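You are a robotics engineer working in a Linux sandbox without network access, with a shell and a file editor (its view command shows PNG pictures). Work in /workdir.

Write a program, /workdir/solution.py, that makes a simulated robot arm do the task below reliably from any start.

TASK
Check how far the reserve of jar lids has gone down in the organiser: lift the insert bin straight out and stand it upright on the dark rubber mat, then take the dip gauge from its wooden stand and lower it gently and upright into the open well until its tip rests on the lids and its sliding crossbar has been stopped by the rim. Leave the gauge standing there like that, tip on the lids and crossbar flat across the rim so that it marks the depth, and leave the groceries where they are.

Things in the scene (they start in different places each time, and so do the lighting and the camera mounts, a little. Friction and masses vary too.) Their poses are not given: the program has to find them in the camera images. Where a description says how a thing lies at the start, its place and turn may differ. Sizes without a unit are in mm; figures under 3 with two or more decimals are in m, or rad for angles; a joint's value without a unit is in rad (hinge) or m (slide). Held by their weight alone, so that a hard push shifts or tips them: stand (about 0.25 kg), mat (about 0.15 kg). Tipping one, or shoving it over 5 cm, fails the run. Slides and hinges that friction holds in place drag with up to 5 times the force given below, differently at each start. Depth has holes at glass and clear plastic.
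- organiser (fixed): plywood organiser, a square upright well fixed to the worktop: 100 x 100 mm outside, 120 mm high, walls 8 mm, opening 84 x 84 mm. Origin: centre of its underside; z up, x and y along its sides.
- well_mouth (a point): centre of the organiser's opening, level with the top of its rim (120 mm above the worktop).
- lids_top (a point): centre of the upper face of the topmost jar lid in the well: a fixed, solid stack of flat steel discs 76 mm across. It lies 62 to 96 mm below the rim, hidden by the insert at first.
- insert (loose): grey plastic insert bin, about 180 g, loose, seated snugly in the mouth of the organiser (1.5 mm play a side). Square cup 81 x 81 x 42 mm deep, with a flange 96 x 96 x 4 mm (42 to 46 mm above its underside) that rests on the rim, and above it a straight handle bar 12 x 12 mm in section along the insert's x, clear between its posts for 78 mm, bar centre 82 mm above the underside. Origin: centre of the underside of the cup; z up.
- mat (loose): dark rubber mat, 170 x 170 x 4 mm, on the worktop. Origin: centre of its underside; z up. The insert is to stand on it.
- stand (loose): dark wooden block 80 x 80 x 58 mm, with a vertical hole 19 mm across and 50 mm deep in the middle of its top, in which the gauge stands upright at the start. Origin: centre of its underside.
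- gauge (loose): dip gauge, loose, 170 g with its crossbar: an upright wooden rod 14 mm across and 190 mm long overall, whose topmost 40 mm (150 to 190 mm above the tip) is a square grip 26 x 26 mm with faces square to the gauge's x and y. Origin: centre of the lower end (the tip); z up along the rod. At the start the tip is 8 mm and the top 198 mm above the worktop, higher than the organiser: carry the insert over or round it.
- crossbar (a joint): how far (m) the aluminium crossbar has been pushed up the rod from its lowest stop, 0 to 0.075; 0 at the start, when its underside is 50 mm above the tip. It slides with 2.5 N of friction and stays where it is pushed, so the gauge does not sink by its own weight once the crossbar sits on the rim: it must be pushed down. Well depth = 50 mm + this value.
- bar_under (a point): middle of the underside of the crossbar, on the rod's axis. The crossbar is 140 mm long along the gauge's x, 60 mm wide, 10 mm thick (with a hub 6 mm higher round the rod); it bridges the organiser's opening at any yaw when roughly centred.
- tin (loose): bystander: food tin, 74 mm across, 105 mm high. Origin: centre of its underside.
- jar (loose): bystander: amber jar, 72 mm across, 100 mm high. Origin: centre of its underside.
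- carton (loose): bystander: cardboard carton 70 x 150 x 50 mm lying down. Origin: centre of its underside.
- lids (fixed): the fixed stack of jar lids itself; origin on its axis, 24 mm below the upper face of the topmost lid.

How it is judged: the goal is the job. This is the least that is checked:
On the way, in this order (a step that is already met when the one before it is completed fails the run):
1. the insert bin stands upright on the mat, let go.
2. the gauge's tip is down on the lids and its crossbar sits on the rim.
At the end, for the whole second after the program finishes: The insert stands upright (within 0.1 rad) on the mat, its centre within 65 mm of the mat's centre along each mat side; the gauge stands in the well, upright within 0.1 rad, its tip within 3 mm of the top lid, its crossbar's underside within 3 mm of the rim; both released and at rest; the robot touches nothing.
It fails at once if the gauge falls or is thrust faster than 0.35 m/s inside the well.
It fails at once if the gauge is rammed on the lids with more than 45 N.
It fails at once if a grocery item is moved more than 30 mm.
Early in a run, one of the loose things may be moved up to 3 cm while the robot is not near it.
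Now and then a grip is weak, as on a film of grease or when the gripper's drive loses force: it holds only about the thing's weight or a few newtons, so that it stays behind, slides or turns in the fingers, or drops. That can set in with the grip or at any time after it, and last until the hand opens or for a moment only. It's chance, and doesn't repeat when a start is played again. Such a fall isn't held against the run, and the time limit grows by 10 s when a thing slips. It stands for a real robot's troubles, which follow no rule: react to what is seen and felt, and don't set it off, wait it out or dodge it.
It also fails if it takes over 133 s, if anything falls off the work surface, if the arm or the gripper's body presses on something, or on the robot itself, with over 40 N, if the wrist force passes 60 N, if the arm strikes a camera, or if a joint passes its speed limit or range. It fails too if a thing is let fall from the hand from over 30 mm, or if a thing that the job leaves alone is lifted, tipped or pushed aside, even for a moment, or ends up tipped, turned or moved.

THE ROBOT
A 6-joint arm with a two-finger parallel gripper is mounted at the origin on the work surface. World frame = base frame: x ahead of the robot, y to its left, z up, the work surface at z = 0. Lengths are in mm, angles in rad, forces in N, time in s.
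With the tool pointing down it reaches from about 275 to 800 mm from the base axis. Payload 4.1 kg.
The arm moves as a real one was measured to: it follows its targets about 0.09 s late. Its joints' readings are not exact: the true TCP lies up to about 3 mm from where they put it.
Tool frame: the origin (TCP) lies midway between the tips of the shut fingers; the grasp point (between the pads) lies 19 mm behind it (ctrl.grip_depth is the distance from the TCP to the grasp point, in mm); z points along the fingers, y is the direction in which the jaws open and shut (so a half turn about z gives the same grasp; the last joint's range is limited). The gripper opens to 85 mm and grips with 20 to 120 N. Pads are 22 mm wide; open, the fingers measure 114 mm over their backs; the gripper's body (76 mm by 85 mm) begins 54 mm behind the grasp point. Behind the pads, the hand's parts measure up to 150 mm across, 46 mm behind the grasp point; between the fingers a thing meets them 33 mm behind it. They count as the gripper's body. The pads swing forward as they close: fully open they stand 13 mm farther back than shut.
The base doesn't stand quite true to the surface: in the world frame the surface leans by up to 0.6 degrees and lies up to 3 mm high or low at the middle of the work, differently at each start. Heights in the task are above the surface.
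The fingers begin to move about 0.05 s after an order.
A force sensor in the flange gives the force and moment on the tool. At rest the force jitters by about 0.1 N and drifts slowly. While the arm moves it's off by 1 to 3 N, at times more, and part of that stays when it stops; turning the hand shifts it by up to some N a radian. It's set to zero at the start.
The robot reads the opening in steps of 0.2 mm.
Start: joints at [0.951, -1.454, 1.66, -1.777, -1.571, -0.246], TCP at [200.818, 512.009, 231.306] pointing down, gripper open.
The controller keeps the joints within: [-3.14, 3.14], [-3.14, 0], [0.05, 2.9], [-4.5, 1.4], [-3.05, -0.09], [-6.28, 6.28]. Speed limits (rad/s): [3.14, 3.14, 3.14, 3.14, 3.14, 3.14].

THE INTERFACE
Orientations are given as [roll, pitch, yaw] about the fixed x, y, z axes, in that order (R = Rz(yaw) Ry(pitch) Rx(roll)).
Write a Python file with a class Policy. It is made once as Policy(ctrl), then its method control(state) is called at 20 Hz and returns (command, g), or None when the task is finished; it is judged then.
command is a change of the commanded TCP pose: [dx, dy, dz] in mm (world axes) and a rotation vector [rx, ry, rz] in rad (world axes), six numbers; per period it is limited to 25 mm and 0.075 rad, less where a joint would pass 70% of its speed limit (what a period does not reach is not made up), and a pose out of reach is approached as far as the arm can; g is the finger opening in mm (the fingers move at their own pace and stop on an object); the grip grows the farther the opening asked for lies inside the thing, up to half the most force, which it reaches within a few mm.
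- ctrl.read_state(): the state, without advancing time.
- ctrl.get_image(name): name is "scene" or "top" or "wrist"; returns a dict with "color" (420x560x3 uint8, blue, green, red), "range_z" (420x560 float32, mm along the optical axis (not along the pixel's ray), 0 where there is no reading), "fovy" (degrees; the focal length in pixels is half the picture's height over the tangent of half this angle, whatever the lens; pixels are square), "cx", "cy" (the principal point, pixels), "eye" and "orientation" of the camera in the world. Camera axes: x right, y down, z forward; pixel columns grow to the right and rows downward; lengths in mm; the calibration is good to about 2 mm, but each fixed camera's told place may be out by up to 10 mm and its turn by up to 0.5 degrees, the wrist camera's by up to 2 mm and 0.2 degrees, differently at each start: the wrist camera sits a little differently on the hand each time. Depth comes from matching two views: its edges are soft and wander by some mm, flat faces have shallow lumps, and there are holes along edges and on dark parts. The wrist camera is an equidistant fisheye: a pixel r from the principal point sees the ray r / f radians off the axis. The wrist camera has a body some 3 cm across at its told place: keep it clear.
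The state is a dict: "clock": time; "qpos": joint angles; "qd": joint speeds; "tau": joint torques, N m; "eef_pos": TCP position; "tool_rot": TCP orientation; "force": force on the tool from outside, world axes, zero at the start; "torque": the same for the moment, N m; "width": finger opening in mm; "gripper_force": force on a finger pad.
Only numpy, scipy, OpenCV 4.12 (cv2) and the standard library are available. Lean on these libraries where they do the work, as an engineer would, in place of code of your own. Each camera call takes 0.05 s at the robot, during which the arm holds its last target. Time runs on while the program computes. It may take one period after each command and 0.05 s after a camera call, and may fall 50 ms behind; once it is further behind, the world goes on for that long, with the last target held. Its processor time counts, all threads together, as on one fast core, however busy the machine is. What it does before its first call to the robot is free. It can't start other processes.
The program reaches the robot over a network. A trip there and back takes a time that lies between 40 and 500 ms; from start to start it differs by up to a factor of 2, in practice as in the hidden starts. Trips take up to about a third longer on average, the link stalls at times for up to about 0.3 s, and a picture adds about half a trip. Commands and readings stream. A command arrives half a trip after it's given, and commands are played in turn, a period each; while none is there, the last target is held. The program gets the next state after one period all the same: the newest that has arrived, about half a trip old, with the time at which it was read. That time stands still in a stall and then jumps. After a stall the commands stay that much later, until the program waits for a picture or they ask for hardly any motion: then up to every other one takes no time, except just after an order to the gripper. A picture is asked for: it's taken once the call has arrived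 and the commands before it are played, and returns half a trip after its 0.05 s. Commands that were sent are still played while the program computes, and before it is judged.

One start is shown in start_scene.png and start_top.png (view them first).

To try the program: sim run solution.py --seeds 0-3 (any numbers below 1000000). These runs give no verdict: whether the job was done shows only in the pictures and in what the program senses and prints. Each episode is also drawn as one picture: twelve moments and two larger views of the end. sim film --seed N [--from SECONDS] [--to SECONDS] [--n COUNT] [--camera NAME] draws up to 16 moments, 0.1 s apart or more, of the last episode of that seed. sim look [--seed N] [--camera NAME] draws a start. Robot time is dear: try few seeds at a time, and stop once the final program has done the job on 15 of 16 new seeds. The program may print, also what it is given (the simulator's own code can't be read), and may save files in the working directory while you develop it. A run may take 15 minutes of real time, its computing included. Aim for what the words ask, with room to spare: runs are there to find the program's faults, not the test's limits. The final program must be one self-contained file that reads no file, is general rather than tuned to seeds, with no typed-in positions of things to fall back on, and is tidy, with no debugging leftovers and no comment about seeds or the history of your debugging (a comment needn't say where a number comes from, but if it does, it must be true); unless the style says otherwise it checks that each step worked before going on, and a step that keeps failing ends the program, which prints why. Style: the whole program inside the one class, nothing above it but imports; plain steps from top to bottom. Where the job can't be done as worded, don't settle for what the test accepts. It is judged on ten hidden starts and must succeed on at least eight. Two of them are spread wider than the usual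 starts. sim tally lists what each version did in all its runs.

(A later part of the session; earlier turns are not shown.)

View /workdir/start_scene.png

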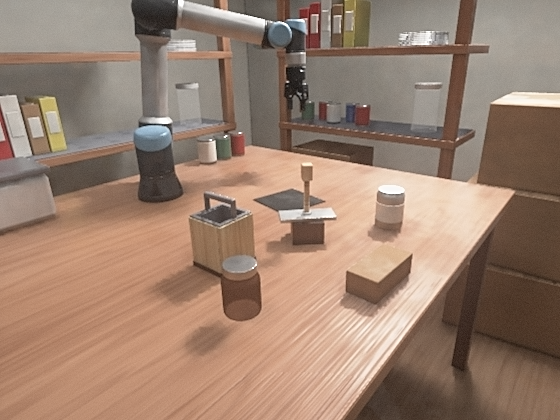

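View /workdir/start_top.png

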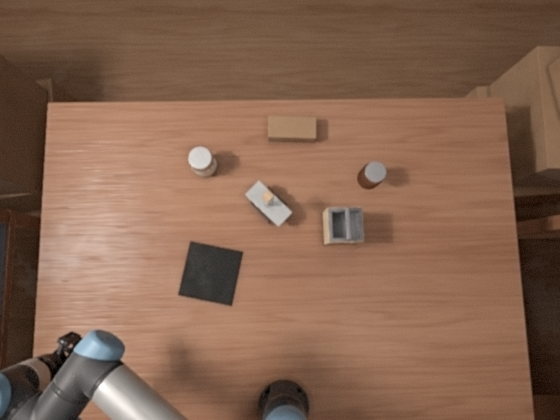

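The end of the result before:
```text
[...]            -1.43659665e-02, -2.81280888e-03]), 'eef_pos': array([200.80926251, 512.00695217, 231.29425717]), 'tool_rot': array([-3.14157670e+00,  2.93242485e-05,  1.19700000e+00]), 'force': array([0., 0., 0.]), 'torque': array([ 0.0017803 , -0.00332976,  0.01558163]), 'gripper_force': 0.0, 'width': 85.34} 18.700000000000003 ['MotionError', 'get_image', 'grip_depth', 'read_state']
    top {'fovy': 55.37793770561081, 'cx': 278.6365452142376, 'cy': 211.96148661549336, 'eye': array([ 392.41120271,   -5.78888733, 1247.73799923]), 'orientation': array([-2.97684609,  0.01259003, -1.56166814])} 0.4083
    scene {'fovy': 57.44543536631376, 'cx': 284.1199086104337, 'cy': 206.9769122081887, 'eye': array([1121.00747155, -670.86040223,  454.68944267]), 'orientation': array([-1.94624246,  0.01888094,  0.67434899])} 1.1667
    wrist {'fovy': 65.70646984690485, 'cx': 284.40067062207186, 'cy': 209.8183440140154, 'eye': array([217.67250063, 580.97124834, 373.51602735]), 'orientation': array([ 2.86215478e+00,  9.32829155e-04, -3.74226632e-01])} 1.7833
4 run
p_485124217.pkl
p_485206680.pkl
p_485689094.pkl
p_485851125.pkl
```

```bash
cd /workdir; cat > v.py <<'E'
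import numpy as np,cv2,pickle,glob
from scipy.spatial.transform import Rotation as Ro
def cloud(im,fish):
    f=210/np.tan(np.radians(im['fovy'])/2)
    v,u=np.mgrid[:420,:560]; x=(u-im['cx'])/f;y=(v-im['cy'])/f
    if fish:
        r=np.hypot(x,y)+1e-9;k=np.tan(r)/r;x=x*k;y=y*k
    z=im['range_z'];P=np.dstack([x*z,y*z,z])
    return P@Ro.from_euler('xyz',im['orientation']).as_matrix().T+im['eye'],z>0
def hm(P,ok,lo=-10,hi=210):
    h=cv2.applyColorMap(np.clip((P[...,2]-lo)/(hi-lo)*255,0,255).astype('u1'),cv2.COLORMAP_TURBO);h[~ok]=0;return h
if __name__=='__main__':
  rows=[]
  for f in sorted(glob.glob('d/p_*'))[:2]:
    D=pickle.load(open(f,'rb'))
    rows.append(np.hstack([D[n]['color'] for n in['top','scene','wrist']]))
    rows.append(np.hstack([hm(*cloud(D[n],n=='wrist')) for n in['top','scene','wrist']]))
    st=D['st'];R=Ro.from_euler('xyz',st['tool_rot']).as_matrix();w=D['wrist']
    print(R.T@(w['eye']-st['eef_pos']),R.T@Ro.from_euler('xyz',w['orientation']).as_matrix())
  cv2.imwrite('m.png',np.vstack(rows))
E
python3 v.py
```

View /workdir/m.png

```text
[  70.35316212   -9.48843839 -142.22006057] [[-4.30543758e-04 -9.61213179e-01 -2.75806164e-01]
 [ 9.99999471e-01 -1.56179063e-04 -1.01673637e-03]
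 [ 9.34225245e-04 -2.75806456e-01  9.61212737e-01]]
[  70.35767612   -9.47769522 -142.22797216] [[-4.30437418e-04 -9.61220342e-01 -2.75781198e-01]
 [ 9.99999465e-01 -1.54485371e-04 -1.02234202e-03]
 [ 9.40091784e-04 -2.75781490e-01  9.61219895e-01]]
```

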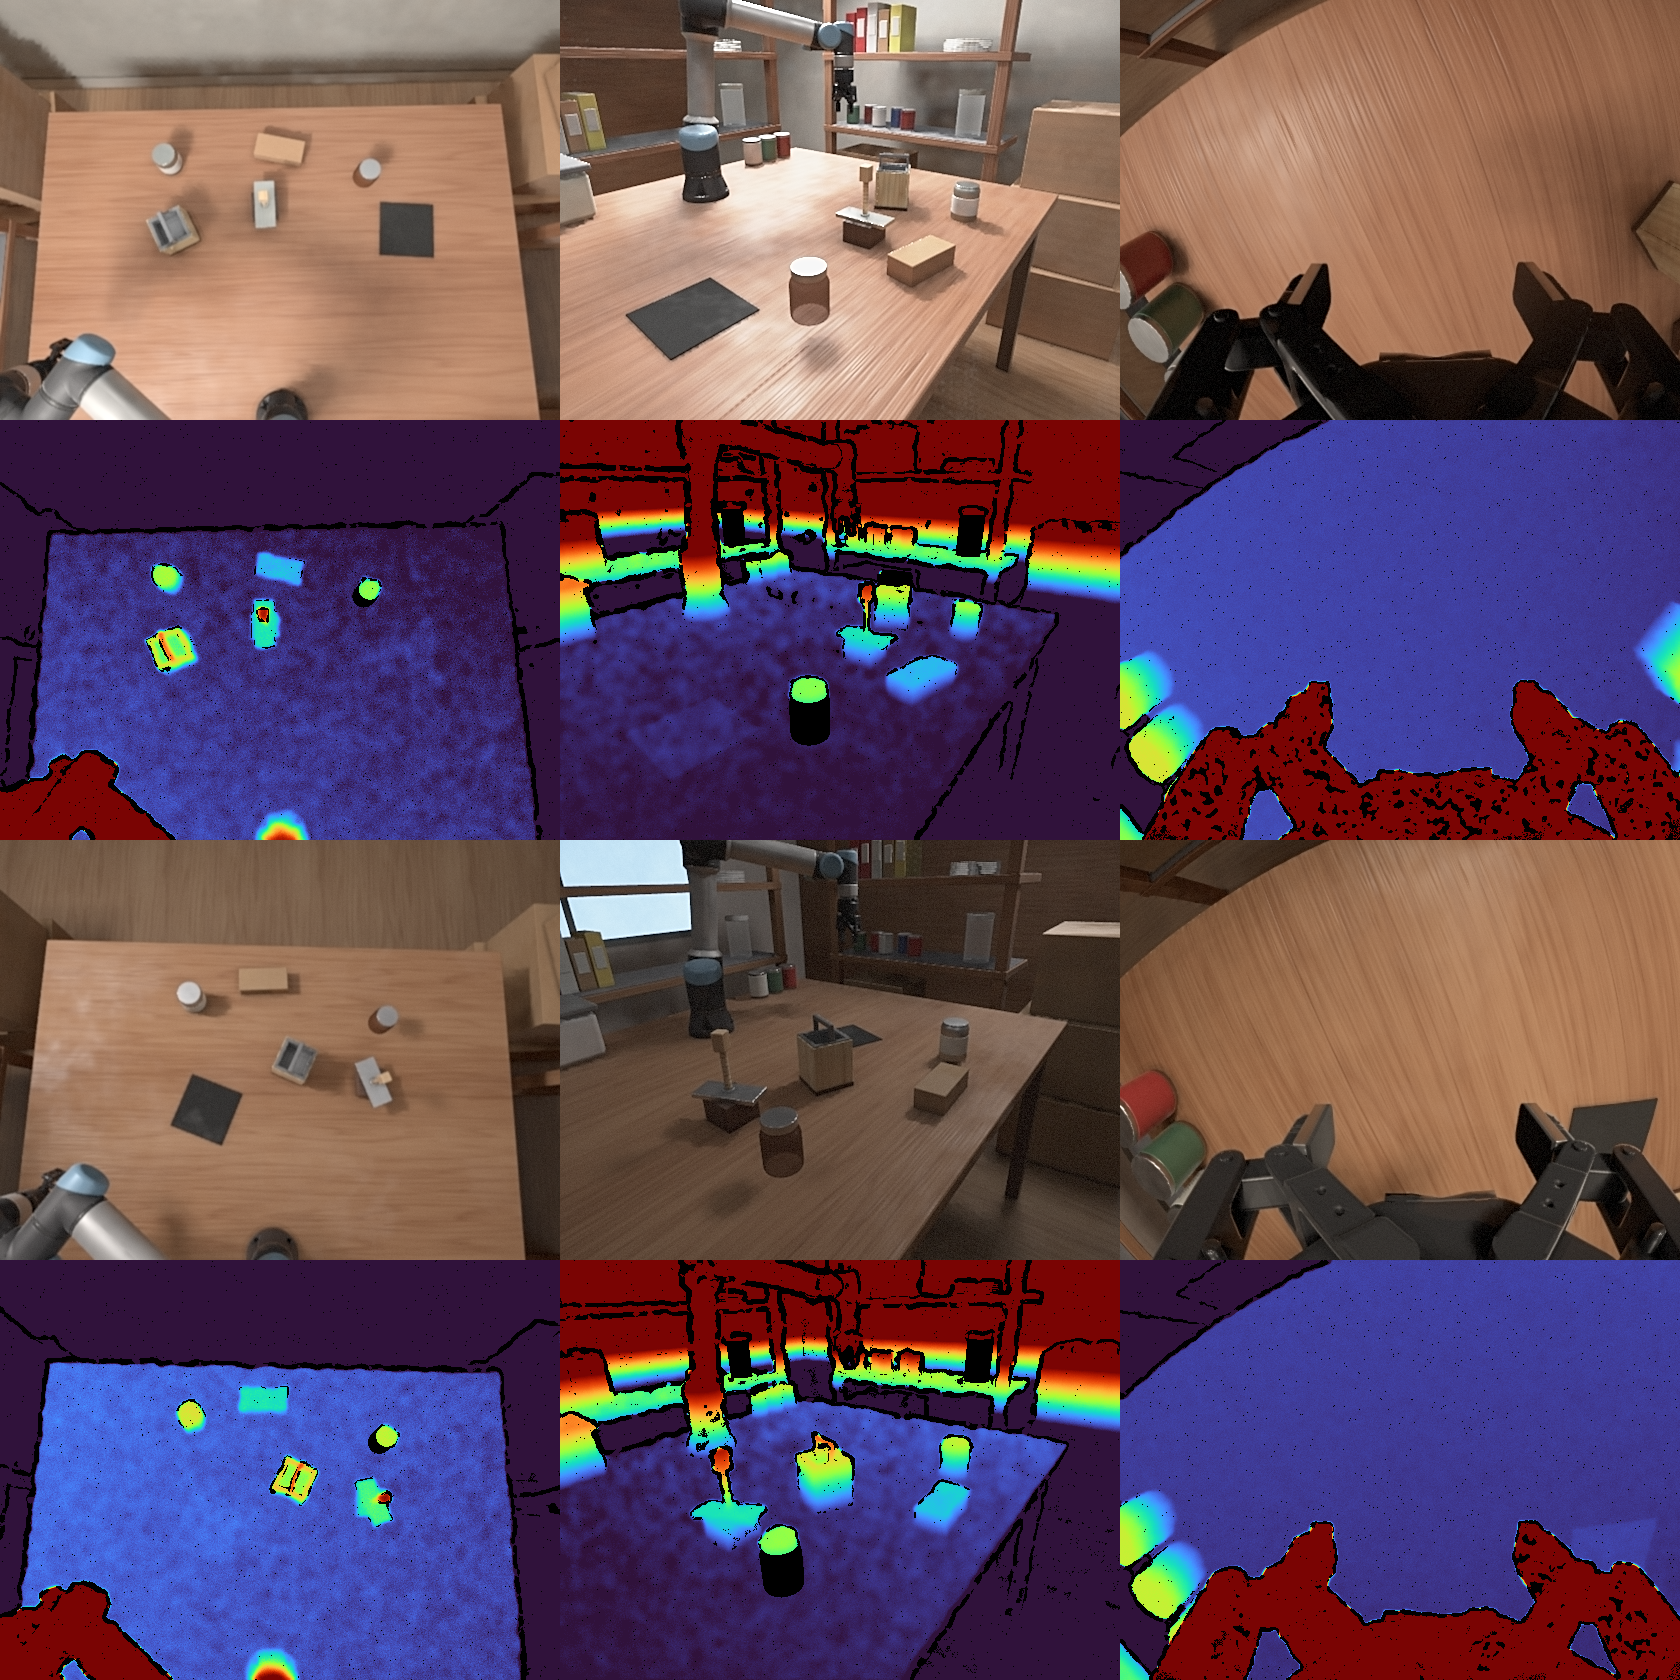

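```bash
cd /workdir; cat > t1.py <<'E'
from v import *
from scipy import ndimage as ni
rows=[]
def plane(P):
    k=np.abs(P[:,2]-np.median(P[:,2]))<25
    A=np.c_[P[:,:2],np.ones(len(P))]
    for t in (10,6,5):
        c=np.linalg.lstsq(A[k],P[k,2],rcond=None)[0];k=np.abs(A@c-P[:,2])<t
    return c,np.std((A@c-P[:,2])[k])
for f in sorted(glob.glob('d/p_*')):
    D=pickle.load(open(f,'rb'))
    P,ok=cloud(D['wrist'],1);m=ok&(np.hypot(P[...,0]-200,P[...,1]-480)<200)&(P[...,2]<50);c,s=plane(P[m]);print('wrist',c,s,c@[200,500,1])
    P,ok=cloud(D['top'],0);m=ok&(P[...,0]>200)&(P[...,0]<850)&(abs(P[...,1])<550)
    c,s=plane(P[m]);print(c,s,c@[500,0,1])
    P[...,2]-=P[...,0]*c[0]+P[...,1]*c[1]+c[2]
    rows.append(np.hstack([cv2.resize(a[110:320,120:460],None,fx=2.5,fy=2.5,interpolation=0) for a in (D['top']['color'],hm(P,ok))]))
    L,n=ni.label(ni.binary_closing(m&(P[...,2]>25),iterations=1))
    for i in range(1,n+1):
        q=P[(L==i)&ok]
        if len(q)>30:print('  ',len(q),q[:,:2].mean(0).round(),np.percentile(q[:,2],[25,50,75,90,97,100]).round())
cv2.imwrite('m.png',np.vstack(rows))
E
python3 t1.py
```

View /workdir/m.png

```text
wrist [-1.05383785e-02  2.18712259e-03  5.17827898e+00] 0.8133400975976094 4.164164564165817
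[-0.01025328  0.00679285  3.77047924] 2.427975806974915 -1.3561586935903551
   1048 [791.   5.] [43. 47. 50. 52. 54. 57.]
   648 [753. 342.] [ 69.  95. 102. 104. 106. 112.]
   345 [ 705. -262.] [ 92.  97. 100. 102. 103. 105.]
   1051 [609.  51.] [ 58.  66.  70.  98. 194. 203.]
   1511 [535. 316.] [ 82. 100. 116. 133. 155. 162.]
   5598 [233. 378.] [498. 533. 539. 546. 551. 556.]
wrist [ 1.92764768e-03  9.58474445e-03 -3.05869622e+00] 0.8195700339799799 2.119205538791655
[5.44284800e-03 8.52571868e-03 9.29370084e+00] 2.4306140917729038 12.015124843997336
   923 [819.  45.] [45. 49. 51. 52. 54. 56.]
   646 [754. 256.] [ 74.  98. 102. 105. 107. 110.]
   369 [ 705. -327.] [ 93.  97. 100. 101. 103. 105.]
   1225 [567. -55.] [ 83.  96. 114. 122. 152. 162.]
   1170 [ 510. -284.] [ 60.  68.  71.  87. 184. 198.]
   7034 [240. 360.] [510. 533. 540. 551. 556. 563.]
wrist [ 7.25775134e-03  5.80765201e-03 -6.71270222e+00] 0.8330155279242354 -2.3573259502482298
[ 8.76576770e-03 -2.59315860e-03 -4.43073343e+00] 2.447025067910782 -0.04784958466580047
   1152 [778.   4.] [44. 49. 52. 55. 57. 63.]
   665 [715. 296.] [ 77. 101. 105. 108. 109. 114.]
   338 [ 701. -338.] [ 94.  98. 100. 102. 103. 106.]
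   1396 [477. 317.] [ 81.  98. 116. 130. 156. 166.]
   1054 [447.  60.] [ 56.  66.  70.  80. 185. 202.]
   6382 [236. 366.] [515. 541. 548. 556. 563. 569.]
wrist [-8.17320717e-03  7.72432323e-04  5.51646015e+00] 0.8187403667806237 4.268034878811253
[-8.71335758e-03 -6.70806950e-04  4.97096037e+00] 2.443600119658751 0.614281585449346
   1005 [810.  18.] [45. 48. 50. 52. 54. 57.]
   592 [729. 283.] [ 70.  97. 102. 105. 106. 110.]
   349 [ 732. -265.] [ 92.  97.  99. 101. 103. 106.]
   1233 [631. -70.] [ 82.  98. 115. 131. 152. 161.]
   1257 [ 464. -356.] [ 58.  66.  70. 108. 190. 201.]
   5937 [235. 371.] [501. 530. 535. 544. 549. 557.]
```

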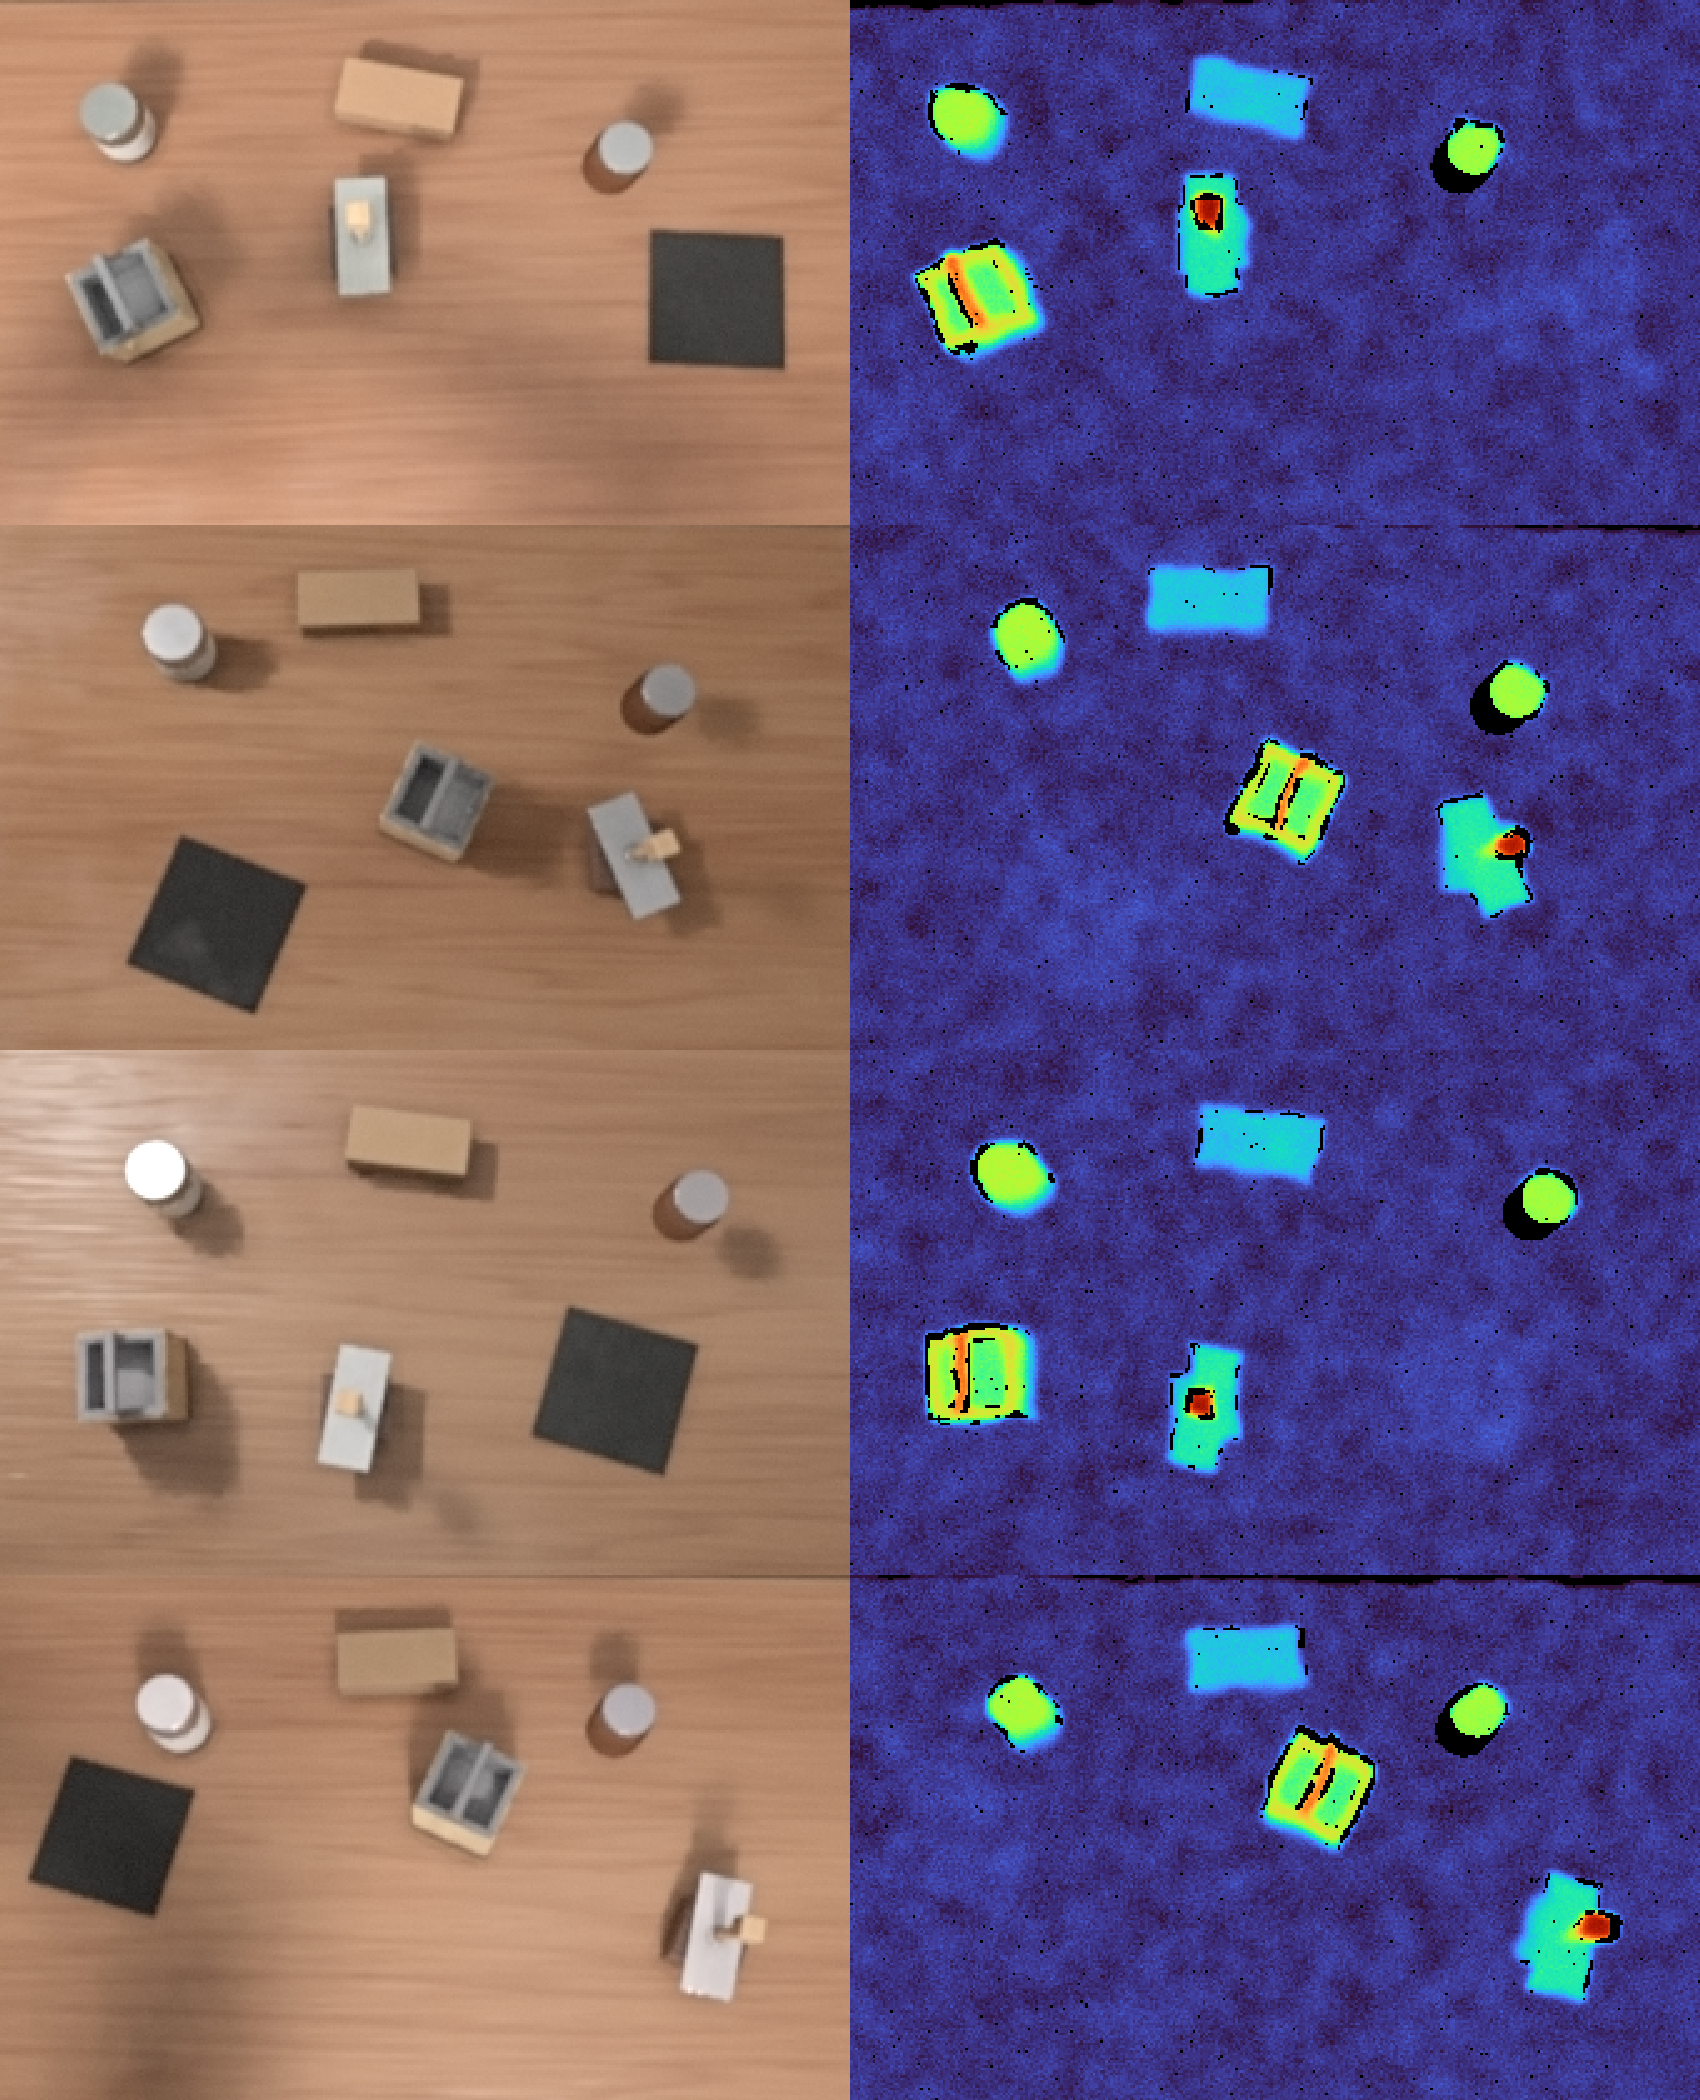

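```bash
cd /workdir; cat > probe2.py <<'E'
import numpy as np, pickle, time, cv2
from scipy import ndimage as ni
from scipy.spatial.transform import Rotation as Ro
class Policy:
    def __init__(s, ctrl):
        s.c=ctrl; s.g=85; s.gen=s.job(); s.log=[]; s.ims=[]
    def control(s, st):
        s.st=st; c=next(s.gen,None); s.log.append((st,s.p.copy(),s.g))
        if c is None:
            pickle.dump((s.log,s.ims),open('/workdir/d/q_%d.pkl'%(time.time_ns()//1000%10**10),'wb')); return None
        return c,s.g
    def wait(s,n):
        for i in range(n): yield np.zeros(6)
    def move(s,p,yaw,v=250):
        p=np.array(p,float);d=np.r_[p-s.p,0,0,yaw-s.yaw];T=max(.4,1.5*np.linalg.norm(d[:3])/v,1.5*abs(d[5])/1.2)
        n=int(np.ceil(T*20));t=np.linspace(0,1,n+1)
        for k in np.diff(t*t*(3-2*t)):
            s.p=s.p+d[:3]*k; yield d*k
        s.yaw=yaw
    def pic(s,n):
        im=s.c.get_image(n); s.ims.append((n,im,s.c.read_state(),s.p.copy(),s.yaw)); return im
    def job(s):
        s.p=np.array(s.st['eef_pos']);s.yaw=s.st['tool_rot'][2]
        im=s.pic('top')
        f=210/np.tan(np.radians(im['fovy'])/2)
        v,u=np.mgrid[:420,:560]; x=(u-im['cx'])/f;y=(v-im['cy'])/f;z=im['range_z']
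        P=np.dstack([x*z,y*z,z])@Ro.from_euler('xyz',im['orientation']).as_matrix().T+im['eye']
        m=(z>0)&(P[...,0]>250)&(P[...,0]<850)&(abs(P[...,1])<550)&(P[...,2]<250)
        P[...,2]-=np.median(P[m][:,2])
        L,n=ni.label(ni.binary_closing(m&(P[...,2]>35)))
        for i in range(1,n+1):
            q=P[(L==i)&m]
            if len(q)<500: continue
            h=np.percentile(q[:,2],98)
            if 178<h<220: G=np.median(q[q[:,2]>160],0)
            elif 135<h<=178: O=q[q[:,2]>105].mean(0)
        yield from s.move(s.p+[0,0,40],s.yaw)
        for T,z in ((G,260),(O,240)):
            for yaw in (0,1.57):
                yield from s.move([T[0]-70*np.cos(yaw),T[1]-70*np.sin(yaw),z],yaw)
                yield from s.wait(4); s.pic('wrist')
                yield from s.wait(10); s.pic('wrist')
        s.g=0
        yield from s.wait(30); s.pic('wrist')
E
sim run probe2.py --seeds 2-3; ls d
```

```text
seed 2: ran (25.03 s)
  peaks (forces smoothed over 0.04 s; joint_speed as a share of its limit): {'wrist_N': 2.07, 'joint_speed': 0.48}
seed 3: ran (22.76 s)
  peaks (forces smoothed over 0.04 s; joint_speed as a share of its limit): {'wrist_N': 1.72, 'joint_speed': 0.54}
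seed 2 drawn, picture: /workdir/pics/film_6_2.png
seed 3 drawn, picture: /workdir/pics/film_6_3.png
2 run
p_485124217.pkl
p_485206680.pkl
p_485689094.pkl
p_485851125.pkl
q_844401474.pkl
q_849658466.pkl
```

```bash
cd /workdir; cat > t2.py <<'E'
from v import *
np.set_printoptions(precision=2,suppress=True,linewidth=200)
f=sorted(glob.glob('d/q_*'))[0]
log,ims=pickle.load(open(f,'rb'))
W=[i[1] for i in ims if i[0]=='wrist']
rows=[]
for k in ([1,3,5],[7,8,0]):
    rows.append(np.hstack([W[i]['color'] for i in k]));rows.append(np.hstack([hm(*cloud(W[i],1)) for i in k]))
cv2.imwrite('m.png',np.vstack(rows))
for n,im,st,p,y in ims: print(n,st['clock'],st['eef_pos']-p,st['tool_rot'][2]-y,im['eye'],st['force'])
for st,p,g in log[:60:2]+log[-32:]:print(st['clock'],st['eef_pos'],p,st['force'],st['width'],st['gripper_force'],g)
E
python3 t2.py
```

View /workdir/m.png

```text
top 0.5 [ 0. -0. -0.] 4.6551651422532814e-11 [ 398.31    0.59 1247.75] [-0.02 -0.03 -0.18]
wrist 4.875 [ 0.01 -0.    0.  ] 1.1999999440348574e-05 [446.53  68.17 402.2 ] [-0.59 -1.37 -0.24]
wrist 6.2083 [ 0. -0.  0.] 2.399999712854317e-05 [446.52  68.19 402.21] [-0.58 -1.73 -0.12]
wrist 9.1 [ 0.01 -0.01 -0.  ] 8.00003593126597e-06 [436.71  59.06 402.2 ] [-0.71  0.67 -0.79]
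wrist 10.4333 [ 0.    0.   -0.01] 3.199895577443712e-05 [436.68  59.06 402.21] [-0.92  0.82 -0.86]
wrist 13.5083 [ 0.01 -0.   -0.01] 1.1999911198268265e-05 [479.09 331.16 382.18] [ 0.03 -1.8  -0.75]
wrist 14.775 [0.01 0.01 0.  ] 3.6000224096666145e-05 [479.11 331.12 382.21] [ 0.14 -1.64 -0.83]
wrist 17.8083 [ 0.   -0.01  0.  ] -4.000012766347538e-06 [469.3  321.99 382.2 ] [-1.    0.62 -0.85]
wrist 19.0083 [ 0.    0.   -0.01] 1.9999878702936513e-05 [469.26 321.99 382.21] [-0.77  0.41 -0.66]
wrist 21.2417 [ 0.   -0.01 -0.  ] -4.000065597642433e-06 [469.26 321.99 382.21] [-0.88  0.7  -0.33]
0.0 [200.81 512.01 231.3 ] [200.81 512.01 233.02] [0. 0. 0.] 85.34 0.0 85
0.6 [200.82 512.01 231.31] [200.81 512.01 243.96] [-0.09  0.14 -0.12] 85.34 0.0 85
0.7083 [200.81 512.   231.29] [200.81 512.01 258.65] [ 0.11 -0.07 -0.09] 85.34 0.0 85
0.8083 [200.81 512.01 231.3 ] [200.81 512.01 269.58] [-0.13 -0.11 -0.27] 85.34 0.0 85
0.9083 [200.83 512.   231.3 ] [200.96 511.63 271.29] [-0.19 -0.19  0.  ] 85.34 0.0 85
1.0167 [200.75 511.93 232.12] [202.12 508.62 271.22] [-0.02  0.05 -1.62] 85.0 0.0 85
1.1167 [200.74 511.9  239.36] [204.38 502.8  271.07] [ 1.02 -0.1  -0.8 ] 85.0 0.0 85
1.175 [200.94 512.18 243.15] [207.63 494.39 270.86] [ 0.11 -0.24 -0.26] 85.0 0.0 85
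1.2667 [200.75 511.93 244.72] [211.81 483.59 270.59] [-0.21 -0.08 -3.04] 85.0 0.0 85
1.3833 [200.81 511.97 257.81] [216.82 470.62 270.27] [ 0.06 -0.67 -0.21] 85.0 0.0 85
1.4833 [200.92 512.17 268.52] [222.6  455.69 269.9 ] [ 0.31 -0.56 -0.51] 85.0 0.0 85
1.6 [201.22 511.18 271.31] [229.05 439.01 269.48] [-0.8  -0.5  -0.42] 85.0 0.0 85
1.6833 [202.17 508.47 271.16] [236.1  420.8  269.03] [-0.19  0.46 -0.91] 85.0 0.0 85
1.725 [202.95 506.44 271.12] [243.65 401.26 268.54] [-0.31 -0.36 -0.18] 85.0 0.0 85
1.825 [205.61 499.63 270.96] [251.64 380.61 268.03] [-0.34 -0.12 -0.65] 85.0 0.0 85
1.9667 [211.01 485.73 270.63] [259.98 359.06 267.49] [ 0.48 -0.6  -0.98] 85.0 0.0 85
2.1083 [218.12 467.37 270.19] [268.58 336.82 266.93] [-1.27  0.04 -0.27] 85.0 0.0 85
2.2083 [224.06 452.08 269.83] [277.37 314.1  266.37] [-0.31  0.14 -1.06] 85.0 0.0 85
2.3083 [230.67 435.08 269.42] [286.26 291.12 265.79] [ 0.38 -0.4  -1.34] 85.0 0.0 85
2.4167 [238.45 414.96 268.94] [295.17 268.09 265.22] [-0.19 -0.68  0.31] 85.0 0.0 85
2.5167 [246.17 395.09 268.43] [304.02 245.21 264.65] [-0.6  -0.38 -0.23] 85.0 0.0 85
2.6 [252.9  377.74 268.  ] [312.72 222.71 264.09] [ 0.34  0.12 -1.37] 85.0 0.0 85
2.7083 [261.97 354.27 267.44] [321.2  200.78 263.54] [ 0.05 -0.36 -1.25] 85.0 0.0 85
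2.8083 [270.63 331.93 266.87] [329.37 179.66 263.02] [ 0.33 -0.97 -0.93] 85.0 0.0 85
2.9 [278.72 311.07 266.37] [337.16 159.54 262.51] [-0.16 -0.51 -1.58] 85.0 0.0 85
3.0 [287.61 288.1  265.77] [344.47 140.63 262.04] [-0.6  -0.92 -1.38] 85.0 0.0 85
3.0667 [293.54 272.77 265.4 ] [351.23 123.16 261.61] [-0.66 -1.25 -0.18] 85.0 0.0 85
3.1667 [302.39 249.87 264.81] [357.35 107.33 261.21] [ 0.18 -0.67 -0.87] 85.0 0.0 85
3.3167 [315.43 216.21 263.98] [362.76  93.35 260.86] [ 0.48 -1.86 -0.44] 85.0 0.0 85
3.4083 [323.1  196.31 263.46] [367.36  81.44 260.57] [ 0.02 -1.25 -0.66] 85.0 0.0 85
18.2417 [478.69 251.62 239.99] [478.69 251.64 240.  ] [-0.84  0.46 -0.67] 85.0 0.0 85
18.2917 [478.69 251.62 239.98] [478.69 251.64 240.  ] [-0.79  0.75 -0.58] 85.0 0.0 0
19.0333 [478.7  251.64 240.01] [478.69 251.64 240.  ] [-0.87  0.28 -0.21] 85.0 0.0 0
19.0833 [478.71 251.63 240.  ] [478.69 251.64 240.  ] [-0.88  0.3  -0.46] 85.0 0.0 0
19.1333 [478.71 251.63 240.  ] [478.69 251.64 240.  ] [-0.85  0.72 -0.51] 85.0 0.0 0
19.1833 [478.69 251.63 240.01] [478.69 251.64 240.  ] [-0.97  0.32 -0.44] 85.0 0.0 0
19.2333 [478.7  251.64 240.  ] [478.69 251.64 240.  ] [-1.09  0.52 -0.78] 85.0 0.0 0
19.2833 [478.7  251.64 240.  ] [478.69 251.64 240.  ] [-0.83  0.41 -0.7 ] 85.0 0.0 0
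19.3333 [478.71 251.63 240.  ] [478.69 251.64 240.  ] [-0.95  0.37 -0.6 ] 85.0 0.0 0
19.4167 [478.7  251.64 240.02] [478.69 251.64 240.  ] [-0.68  0.24 -0.47] 85.0 0.0 0
19.4667 [478.69 251.63 240.  ] [478.69 251.64 240.  ] [-0.79  0.65 -0.51] 85.0 0.0 0
19.5167 [478.69 251.63 239.99] [478.69 251.64 240.  ] [-0.84  0.4  -0.45] 85.0 0.0 0
19.5917 [478.7  251.65 240.02] [478.69 251.64 240.  ] [-0.63  0.42 -0.51] 85.0 0.0 0
19.6417 [478.7  251.63 240.  ] [478.69 251.64 240.  ] [-0.89  0.38 -0.42] 82.62 0.0 0
19.6917 [478.69 251.64 240.01] [478.69 251.64 240.  ] [-0.68  0.31 -0.55] 76.16000000000001 0.0 0
19.7167 [478.7  251.64 240.02] [478.69 251.64 240.  ] [-0.51  0.55 -0.48] 72.76 0.0 0
19.7667 [478.7  251.62 240.  ] [478.69 251.64 240.  ] [-0.71  0.48 -0.56] 65.79 0.0 0
19.8167 [478.72 251.62 240.01] [478.69 251.64 240.  ] [-0.95  0.54 -0.61] 58.650000000000006 0.0 0
19.8667 [478.7  251.63 240.  ] [478.69 251.64 240.  ] [-0.87  0.36 -0.68] 51.17000000000001 0.0 0
19.925 [478.7  251.64 240.01] [478.69 251.64 240.  ] [-0.72  0.51 -0.32] 42.160000000000004 0.0 0
19.975 [478.7  251.63 240.02] [478.69 251.64 240.  ] [-0.73  0.58 -0.4 ] 34.34 0.0 0
20.025 [478.69 251.64 239.99] [478.69 251.64 240.  ] [-0.68  0.57 -0.45] 26.35 0.0 0
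20.0333 [478.69 251.65 240.  ] [478.69 251.64 240.  ] [-0.77  0.4  -0.57] 24.990000000000002 0.0 0
20.0583 [478.69 251.63 239.98] [478.69 251.64 240.  ] [-0.87  0.59 -0.41] 21.080000000000002 0.0 0
20.1083 [478.69 251.63 239.99] [478.69 251.64 240.  ] [-1.05  0.51 -0.57] 13.090000000000002 0.0 0
20.1583 [478.69 251.63 239.99] [478.69 251.64 240.  ] [-0.79  0.38 -0.64] 5.44 0.0 0
20.2 [478.69 251.63 239.98] [478.69 251.64 240.  ] [-0.73  0.61 -0.57] 0.51 0.0 0
20.2167 [478.71 251.62 240.  ] [478.69 251.64 240.  ] [-0.92  0.44 -0.55] 0.17 0.0 0
20.2667 [478.71 251.62 240.01] [478.69 251.64 240.  ] [-1.12  0.33 -0.64] 0.0 0.0 0
20.3167 [478.69 251.64 240.  ] [478.69 251.64 240.  ] [-0.88  0.44 -0.7 ] 0.0 0.0 0
20.3667 [478.7  251.64 239.99] [478.69 251.64 240.  ] [-0.77  0.29 -0.34] 0.0 0.0 0
20.525 [478.69 251.64 240.  ] [478.69 251.64 240.  ] [-0.82  0.76 -0.41] 0.0 0.0 0
```

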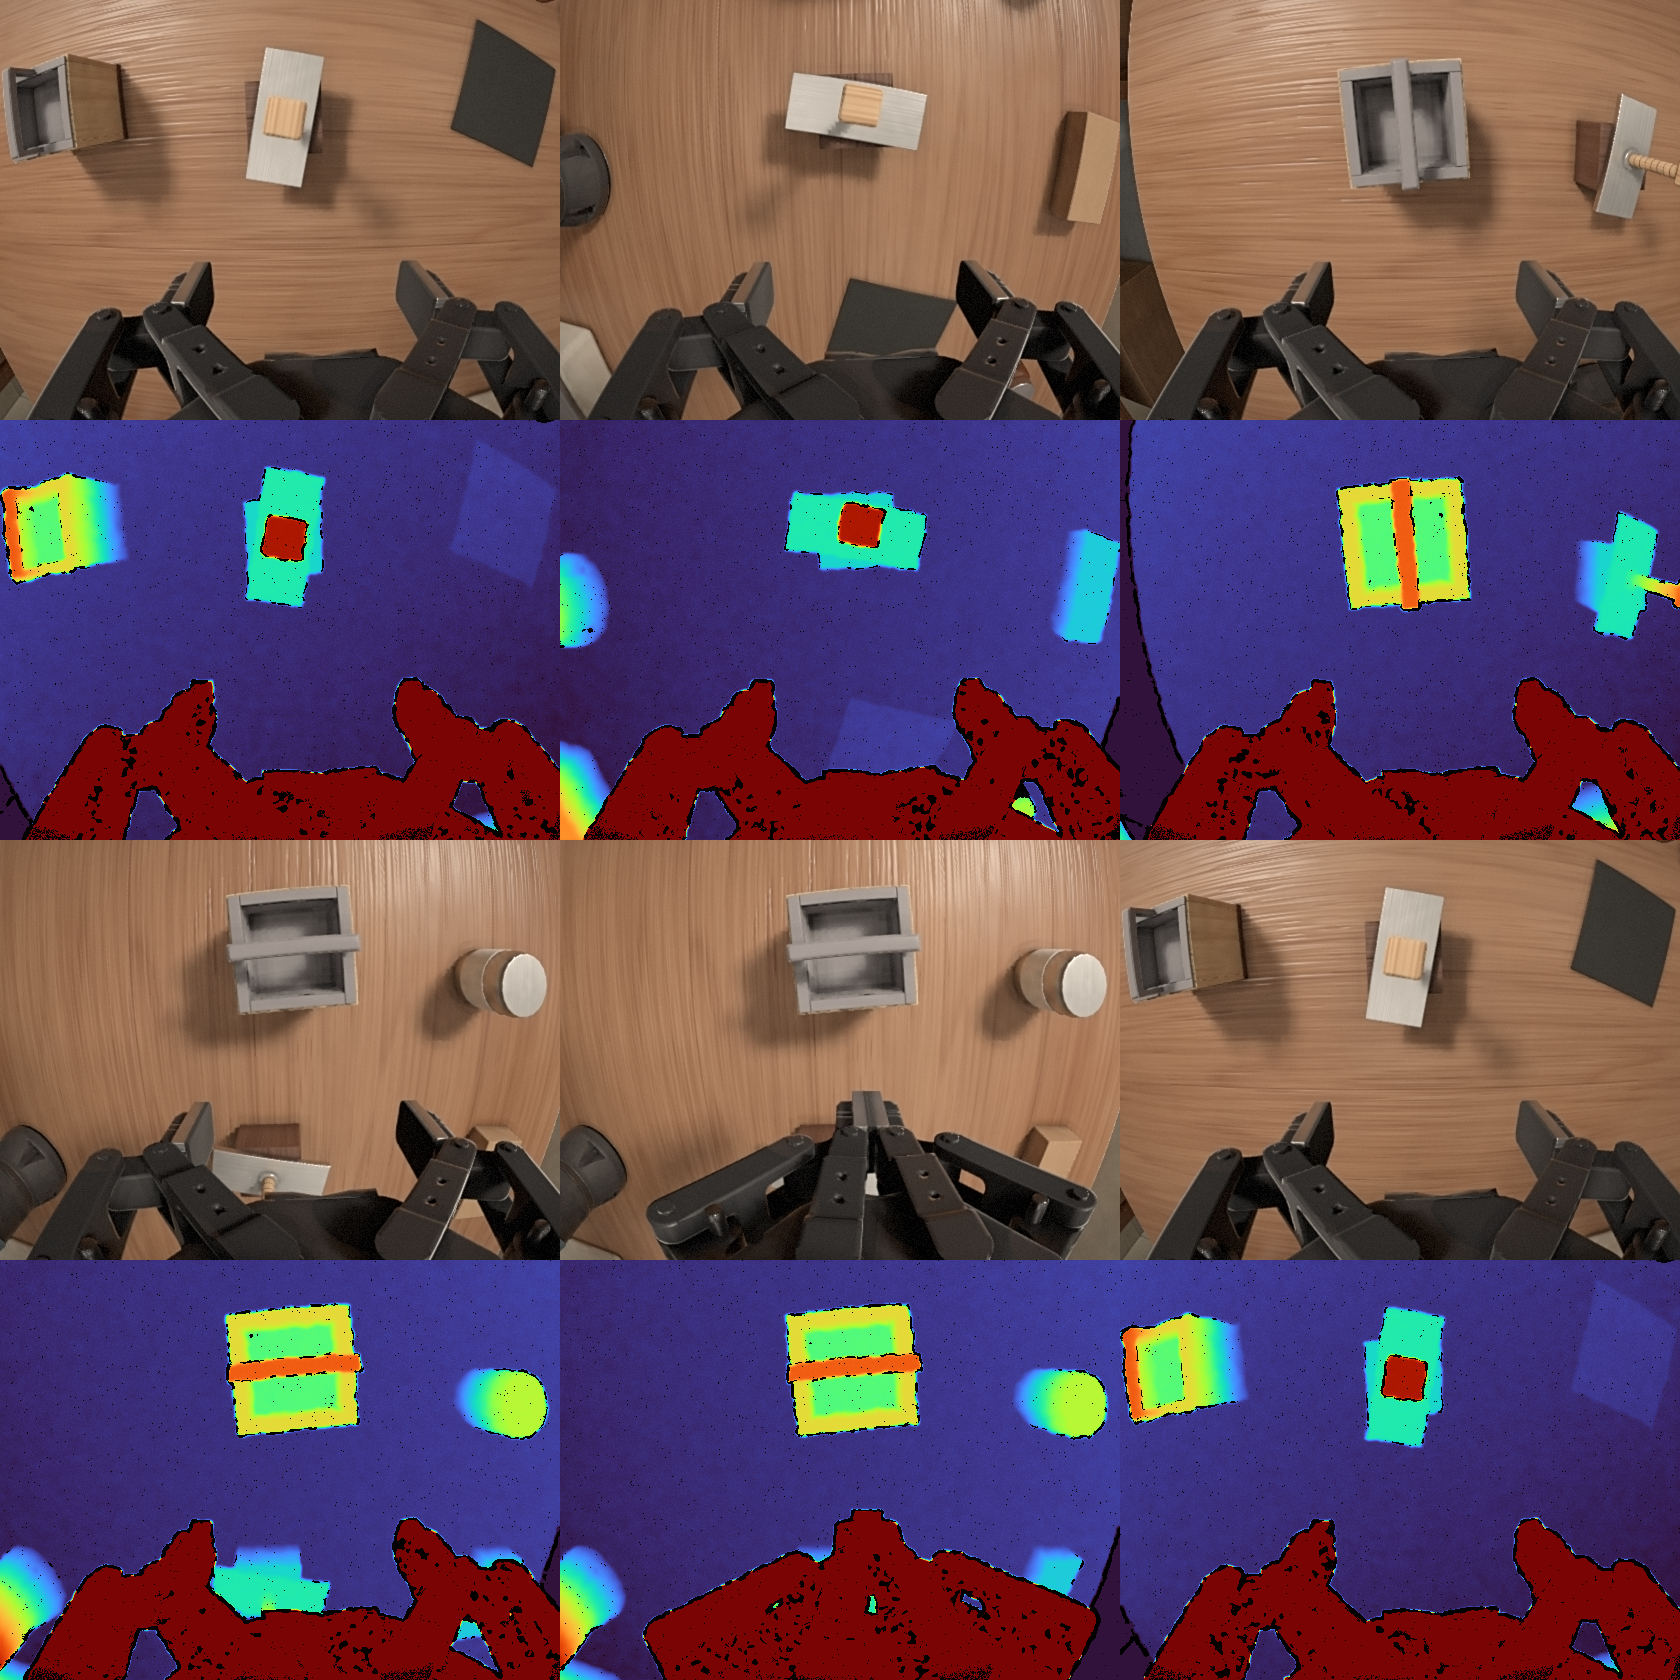

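```bash
cd /workdir; cat > t3.py <<'E'
from v import *
from scipy import ndimage as ni
np.set_printoptions(precision=2,suppress=True,linewidth=200)
def plane(P):
    k=np.abs(P[:,2])<15
    A=np.c_[P[:,:2],np.ones(len(P))]
    for t in (5,3,3):
        c=np.linalg.lstsq(A[k],P[k,2],rcond=None)[0];k=np.abs(A@c-P[:,2])<t
    return c
def rect(P,m):
    L,n=ni.label(ni.binary_closing(m,iterations=1));m=m&(L==1+np.argmax(np.bincount(L.ravel())[1:]))
    q=P[m];c,s,a=cv2.minAreaRect(q[:,:2].astype('f4'))
    if s[0]<s[1]:a+=90
    w,v=np.linalg.eigh(np.cov(q[:,:2].T));pa=np.degrees(np.arctan(v[1,1]/v[0,1]))
    # trimmed box
    best=[]
    for t in np.radians(a+np.arange(-6,6.1,.25)):
        R=np.array([[np.cos(t),np.sin(t)],[-np.sin(t),np.cos(t)]]);e=np.percentile(q[:,:2]@R.T,[2,98],axis=0);best.append((np.prod(e[1]-e[0]),(np.degrees(t)+90)%180-90,*(e.mean(0)@R)))
    return f'n{len(q)} c{np.array(c)} mean{q.mean(0)} s{np.sort(s)} a{(a+90)%180-90:.1f} pca{pa:.1f} trim{np.array(min(best)[1:])} z{np.median(q[:,2]):.1f}'
for f in sorted(glob.glob('d/q_*')):
  log,ims=pickle.load(open(f,'rb'))
  W=[i[1] for i in ims if i[0]=='wrist']
  for i,w in enumerate(W[:8]):
    P,ok=cloud(w,1);d=np.hypot(P[...,0]-w['eye'][0],P[...,1]-w['eye'][1])
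    c=plane(P[ok&(d<220)]);P[...,2]-=P[...,:2]@c[:2]+c[2];h=P[...,2];ok&=d<95
    print(i,'plane',c[:2]*1000,c@[*w['eye'][:2],1])
    for lo,hi in ([(192,204),(64,72)] if i<4 else [(160,172),(118,130)]): print('    ',rect(P,ok&(h>lo)&(h<hi)) if lo!=118 else rect(P,ok&(h>lo)&(h<175)))
E
python3 t3.py
```

```text
0 plane [11.07  6.5 ] -1.1296657505571295
     n1358 c[447.02  68.38] mean[447.18  68.51 197.45] s[24.17 25.06] a-8.6 pca-5.8 trim[-10.88 447.16  68.41] z197.6
     n5308 c[449.03  69.04] mean[450.45  69.22  68.  ] s[ 61.87 138.74] a-8.2 pca-9.2 trim[ -9.71 448.98  69.26] z68.1
1 plane [11.03  6.64] -1.1307646403329565
     n1373 c[446.82  68.92] mean[447.09  68.7  197.52] s[24.56 25.42] a-8.3 pca0.4 trim[ -9.31 447.14  68.69] z197.7
     n5296 c[448.71  69.02] mean[450.14  69.32  68.05] s[ 62.08 139.07] a-8.9 pca-9.1 trim[ -8.9  448.94  69.18] z68.1
2 plane [10.05  2.87] -1.340850362068899
     n1311 c[446.7   68.42] mean[446.33  68.01 197.41] s[23.99 24.39] a79.7 pca-2.5 trim[ 78.74 446.45  68.07] z197.6
     n5322 c[447.87  67.98] mean[445.48  66.7   68.04] s[ 62.19 139.18] a-9.8 pca-10.0 trim[ -9.53 447.69  68.18] z68.1
3 plane [10.01  2.69] -1.3495367381346508
     n1322 c[446.38  68.4 ] mean[446.22  68.14 197.4 ] s[23.86 24.78] a-11.0 pca-30.7 trim[-12.47 446.23  68.16] z197.6
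     n5335 c[447.99  68.48] mean[445.57  66.59  67.99] s[ 62.53 139.9 ] a-9.6 pca-9.9 trim[ -9.59 447.67  68.29] z68.1
4 plane [10.14  7.83] -0.05387297056396978
     n1920 c[475.81 331.3 ] mean[477.02 331.11 165.3 ] s[11.84 87.35] a4.5 pca5.0 trim[  5.28 476.17 331.04] z165.6
     n7096 c[475.05 331.61] mean[477.07 331.72 136.04] s[ 97.76 104.41] a5.2 pca16.2 trim[  5.75 476.41 331.59] z124.0
5 plane [10.03  8.03] -0.0527639350650162
     n1915 c[475.82 330.98] mean[477.09 330.97 165.21] s[11.48 87.19] a4.4 pca4.9 trim[  4.69 475.99 330.87] z165.5
     n7070 c[474.49 331.28] mean[476.72 331.94 136.04] s[ 97.83 105.09] a4.7 pca15.3 trim[  4.94 476.35 331.63] z124.1
6 plane [9.29 3.96] -0.12835360024239506
     n1845 c[475.47 330.98] mean[475.27 330.71 165.27] s[11.24 88.82] a5.0 pca5.2 trim[  4.97 475.44 330.8 ] z165.6
     n7228 c[476.27 330.6 ] mean[475.49 331.02 135.32] s[ 98.02 106.84] a5.7 pca15.6 trim[  5.19 475.27 330.56] z124.1
7 plane [9.27 3.9 ] -0.13636093560692064
     n1831 c[475.08 330.73] mean[474.85 330.55 165.29] s[11.27 88.13] a5.6 pca5.4 trim[  5.39 475.12 330.66] z165.6
     n7190 c[476.42 330.69] mean[475.32 330.84 135.35] s[ 97.85 105.52] a6.0 pca23.3 trim[  5.25 475.51 330.59] z124.1
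0 plane [4.48 5.74] -2.6587715827133156
     n1345 c[ 503.01 -293.4 ] mean[ 503.3  -292.91  198.06] s[24.53 25.02] a-66.3 pca86.7 trim[ -66.29  503.24 -292.95] z198.3
     n5284 c[ 503.66 -291.78] mean[ 506.45 -287.87   68.22] s[ 61.12 138.52] a22.4 pca22.4 trim[  22.67  503.58 -291.46] z68.3
1 plane [4.44 5.77] -2.641902387752314
     n1334 c[ 503.09 -293.1 ] mean[ 503.26 -292.77  198.1 ] s[24.34 25.29] a26.0 pca59.0 trim[  23.48  503.1  -292.85] z198.3
     n5211 c[ 503.61 -291.6 ] mean[ 506.71 -288.     68.2 ] s[ 60.99 140.18] a22.4 pca21.7 trim[  22.9   503.61 -291.56] z68.3
2 plane [5.12 6.04] -2.88313451984404
     n1324 c[ 503.9  -294.17] mean[ 503.88 -293.71  198.05] s[24.42 24.57] a-65.9 pca-27.1 trim[ -64.69  503.96 -293.9 ] z198.3
     n5265 c[ 504.84 -293.74] mean[ 504.25 -291.1    68.22] s[ 63.33 139.28] a22.3 pca22.5 trim[  22.59  504.63 -292.93] z68.3
3 plane [5.12 6.26] -2.8847784784941055
     n1287 c[ 503.94 -294.04] mean[ 504.05 -293.56  198.03] s[23.79 24.12] a-67.4 pca-59.1 trim[ -66.88  504.12 -293.78] z198.3
     n5291 c[ 504.65 -293.34] mean[ 504.1  -291.15   68.15] s[ 62.06 140.21] a22.5 pca22.4 trim[  22.53  504.59 -292.88] z68.2
4 plane [3.98 7.31] -0.8881975174204528
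     n1896 c[559.56 -55.65] mean[560.12 -55.51 165.71] s[11.7  87.37] a-22.8 pca-22.6 trim[-22.5  559.69 -55.51] z166.1
     n7215 c[558.59 -55.46] mean[559.86 -54.61 135.94] s[ 99.53 106.12] a-23.0 pca-24.5 trim[-22.49 559.97 -55.23] z124.4
5 plane [4.06 7.3 ] -0.9039530928919708
     n1838 c[559.61 -55.76] mean[560.48 -55.75 165.78] s[12.07 87.44] a-23.2 pca-22.7 trim[-22.7  559.77 -55.59] z166.1
     n7112 c[559.04 -55.68] mean[560.01 -54.53 135.89] s[ 99.15 104.74] a-22.9 pca-18.3 trim[-23.2  559.8  -55.29] z124.5
6 plane [5.06 7.21] -1.0956490995144552
     n1915 c[560.78 -56.71] mean[560.68 -56.75 165.87] s[11.89 89.68] a-22.8 pca-23.0 trim[-22.8  560.86 -56.8 ] z166.2
     n7159 c[562.02 -56.84] mean[560.89 -56.37 136.06] s[ 98.64 106.8 ] a-23.4 pca-25.3 trim[-22.86 561.13 -56.4 ] z124.4
7 plane [5.05 7.26] -1.1044057805673226
     n1904 c[560.78 -56.6 ] mean[560.27 -56.52 165.89] s[11.45 89.94] a-22.6 pca-23.1 trim[-23.1  560.45 -56.56] z166.2
     n7168 c[561.59 -56.99] mean[560.78 -56.23 136.01] s[ 98.49 105.83] a-23.6 pca-28.3 trim[-22.87 561.03 -56.53] z124.4
```

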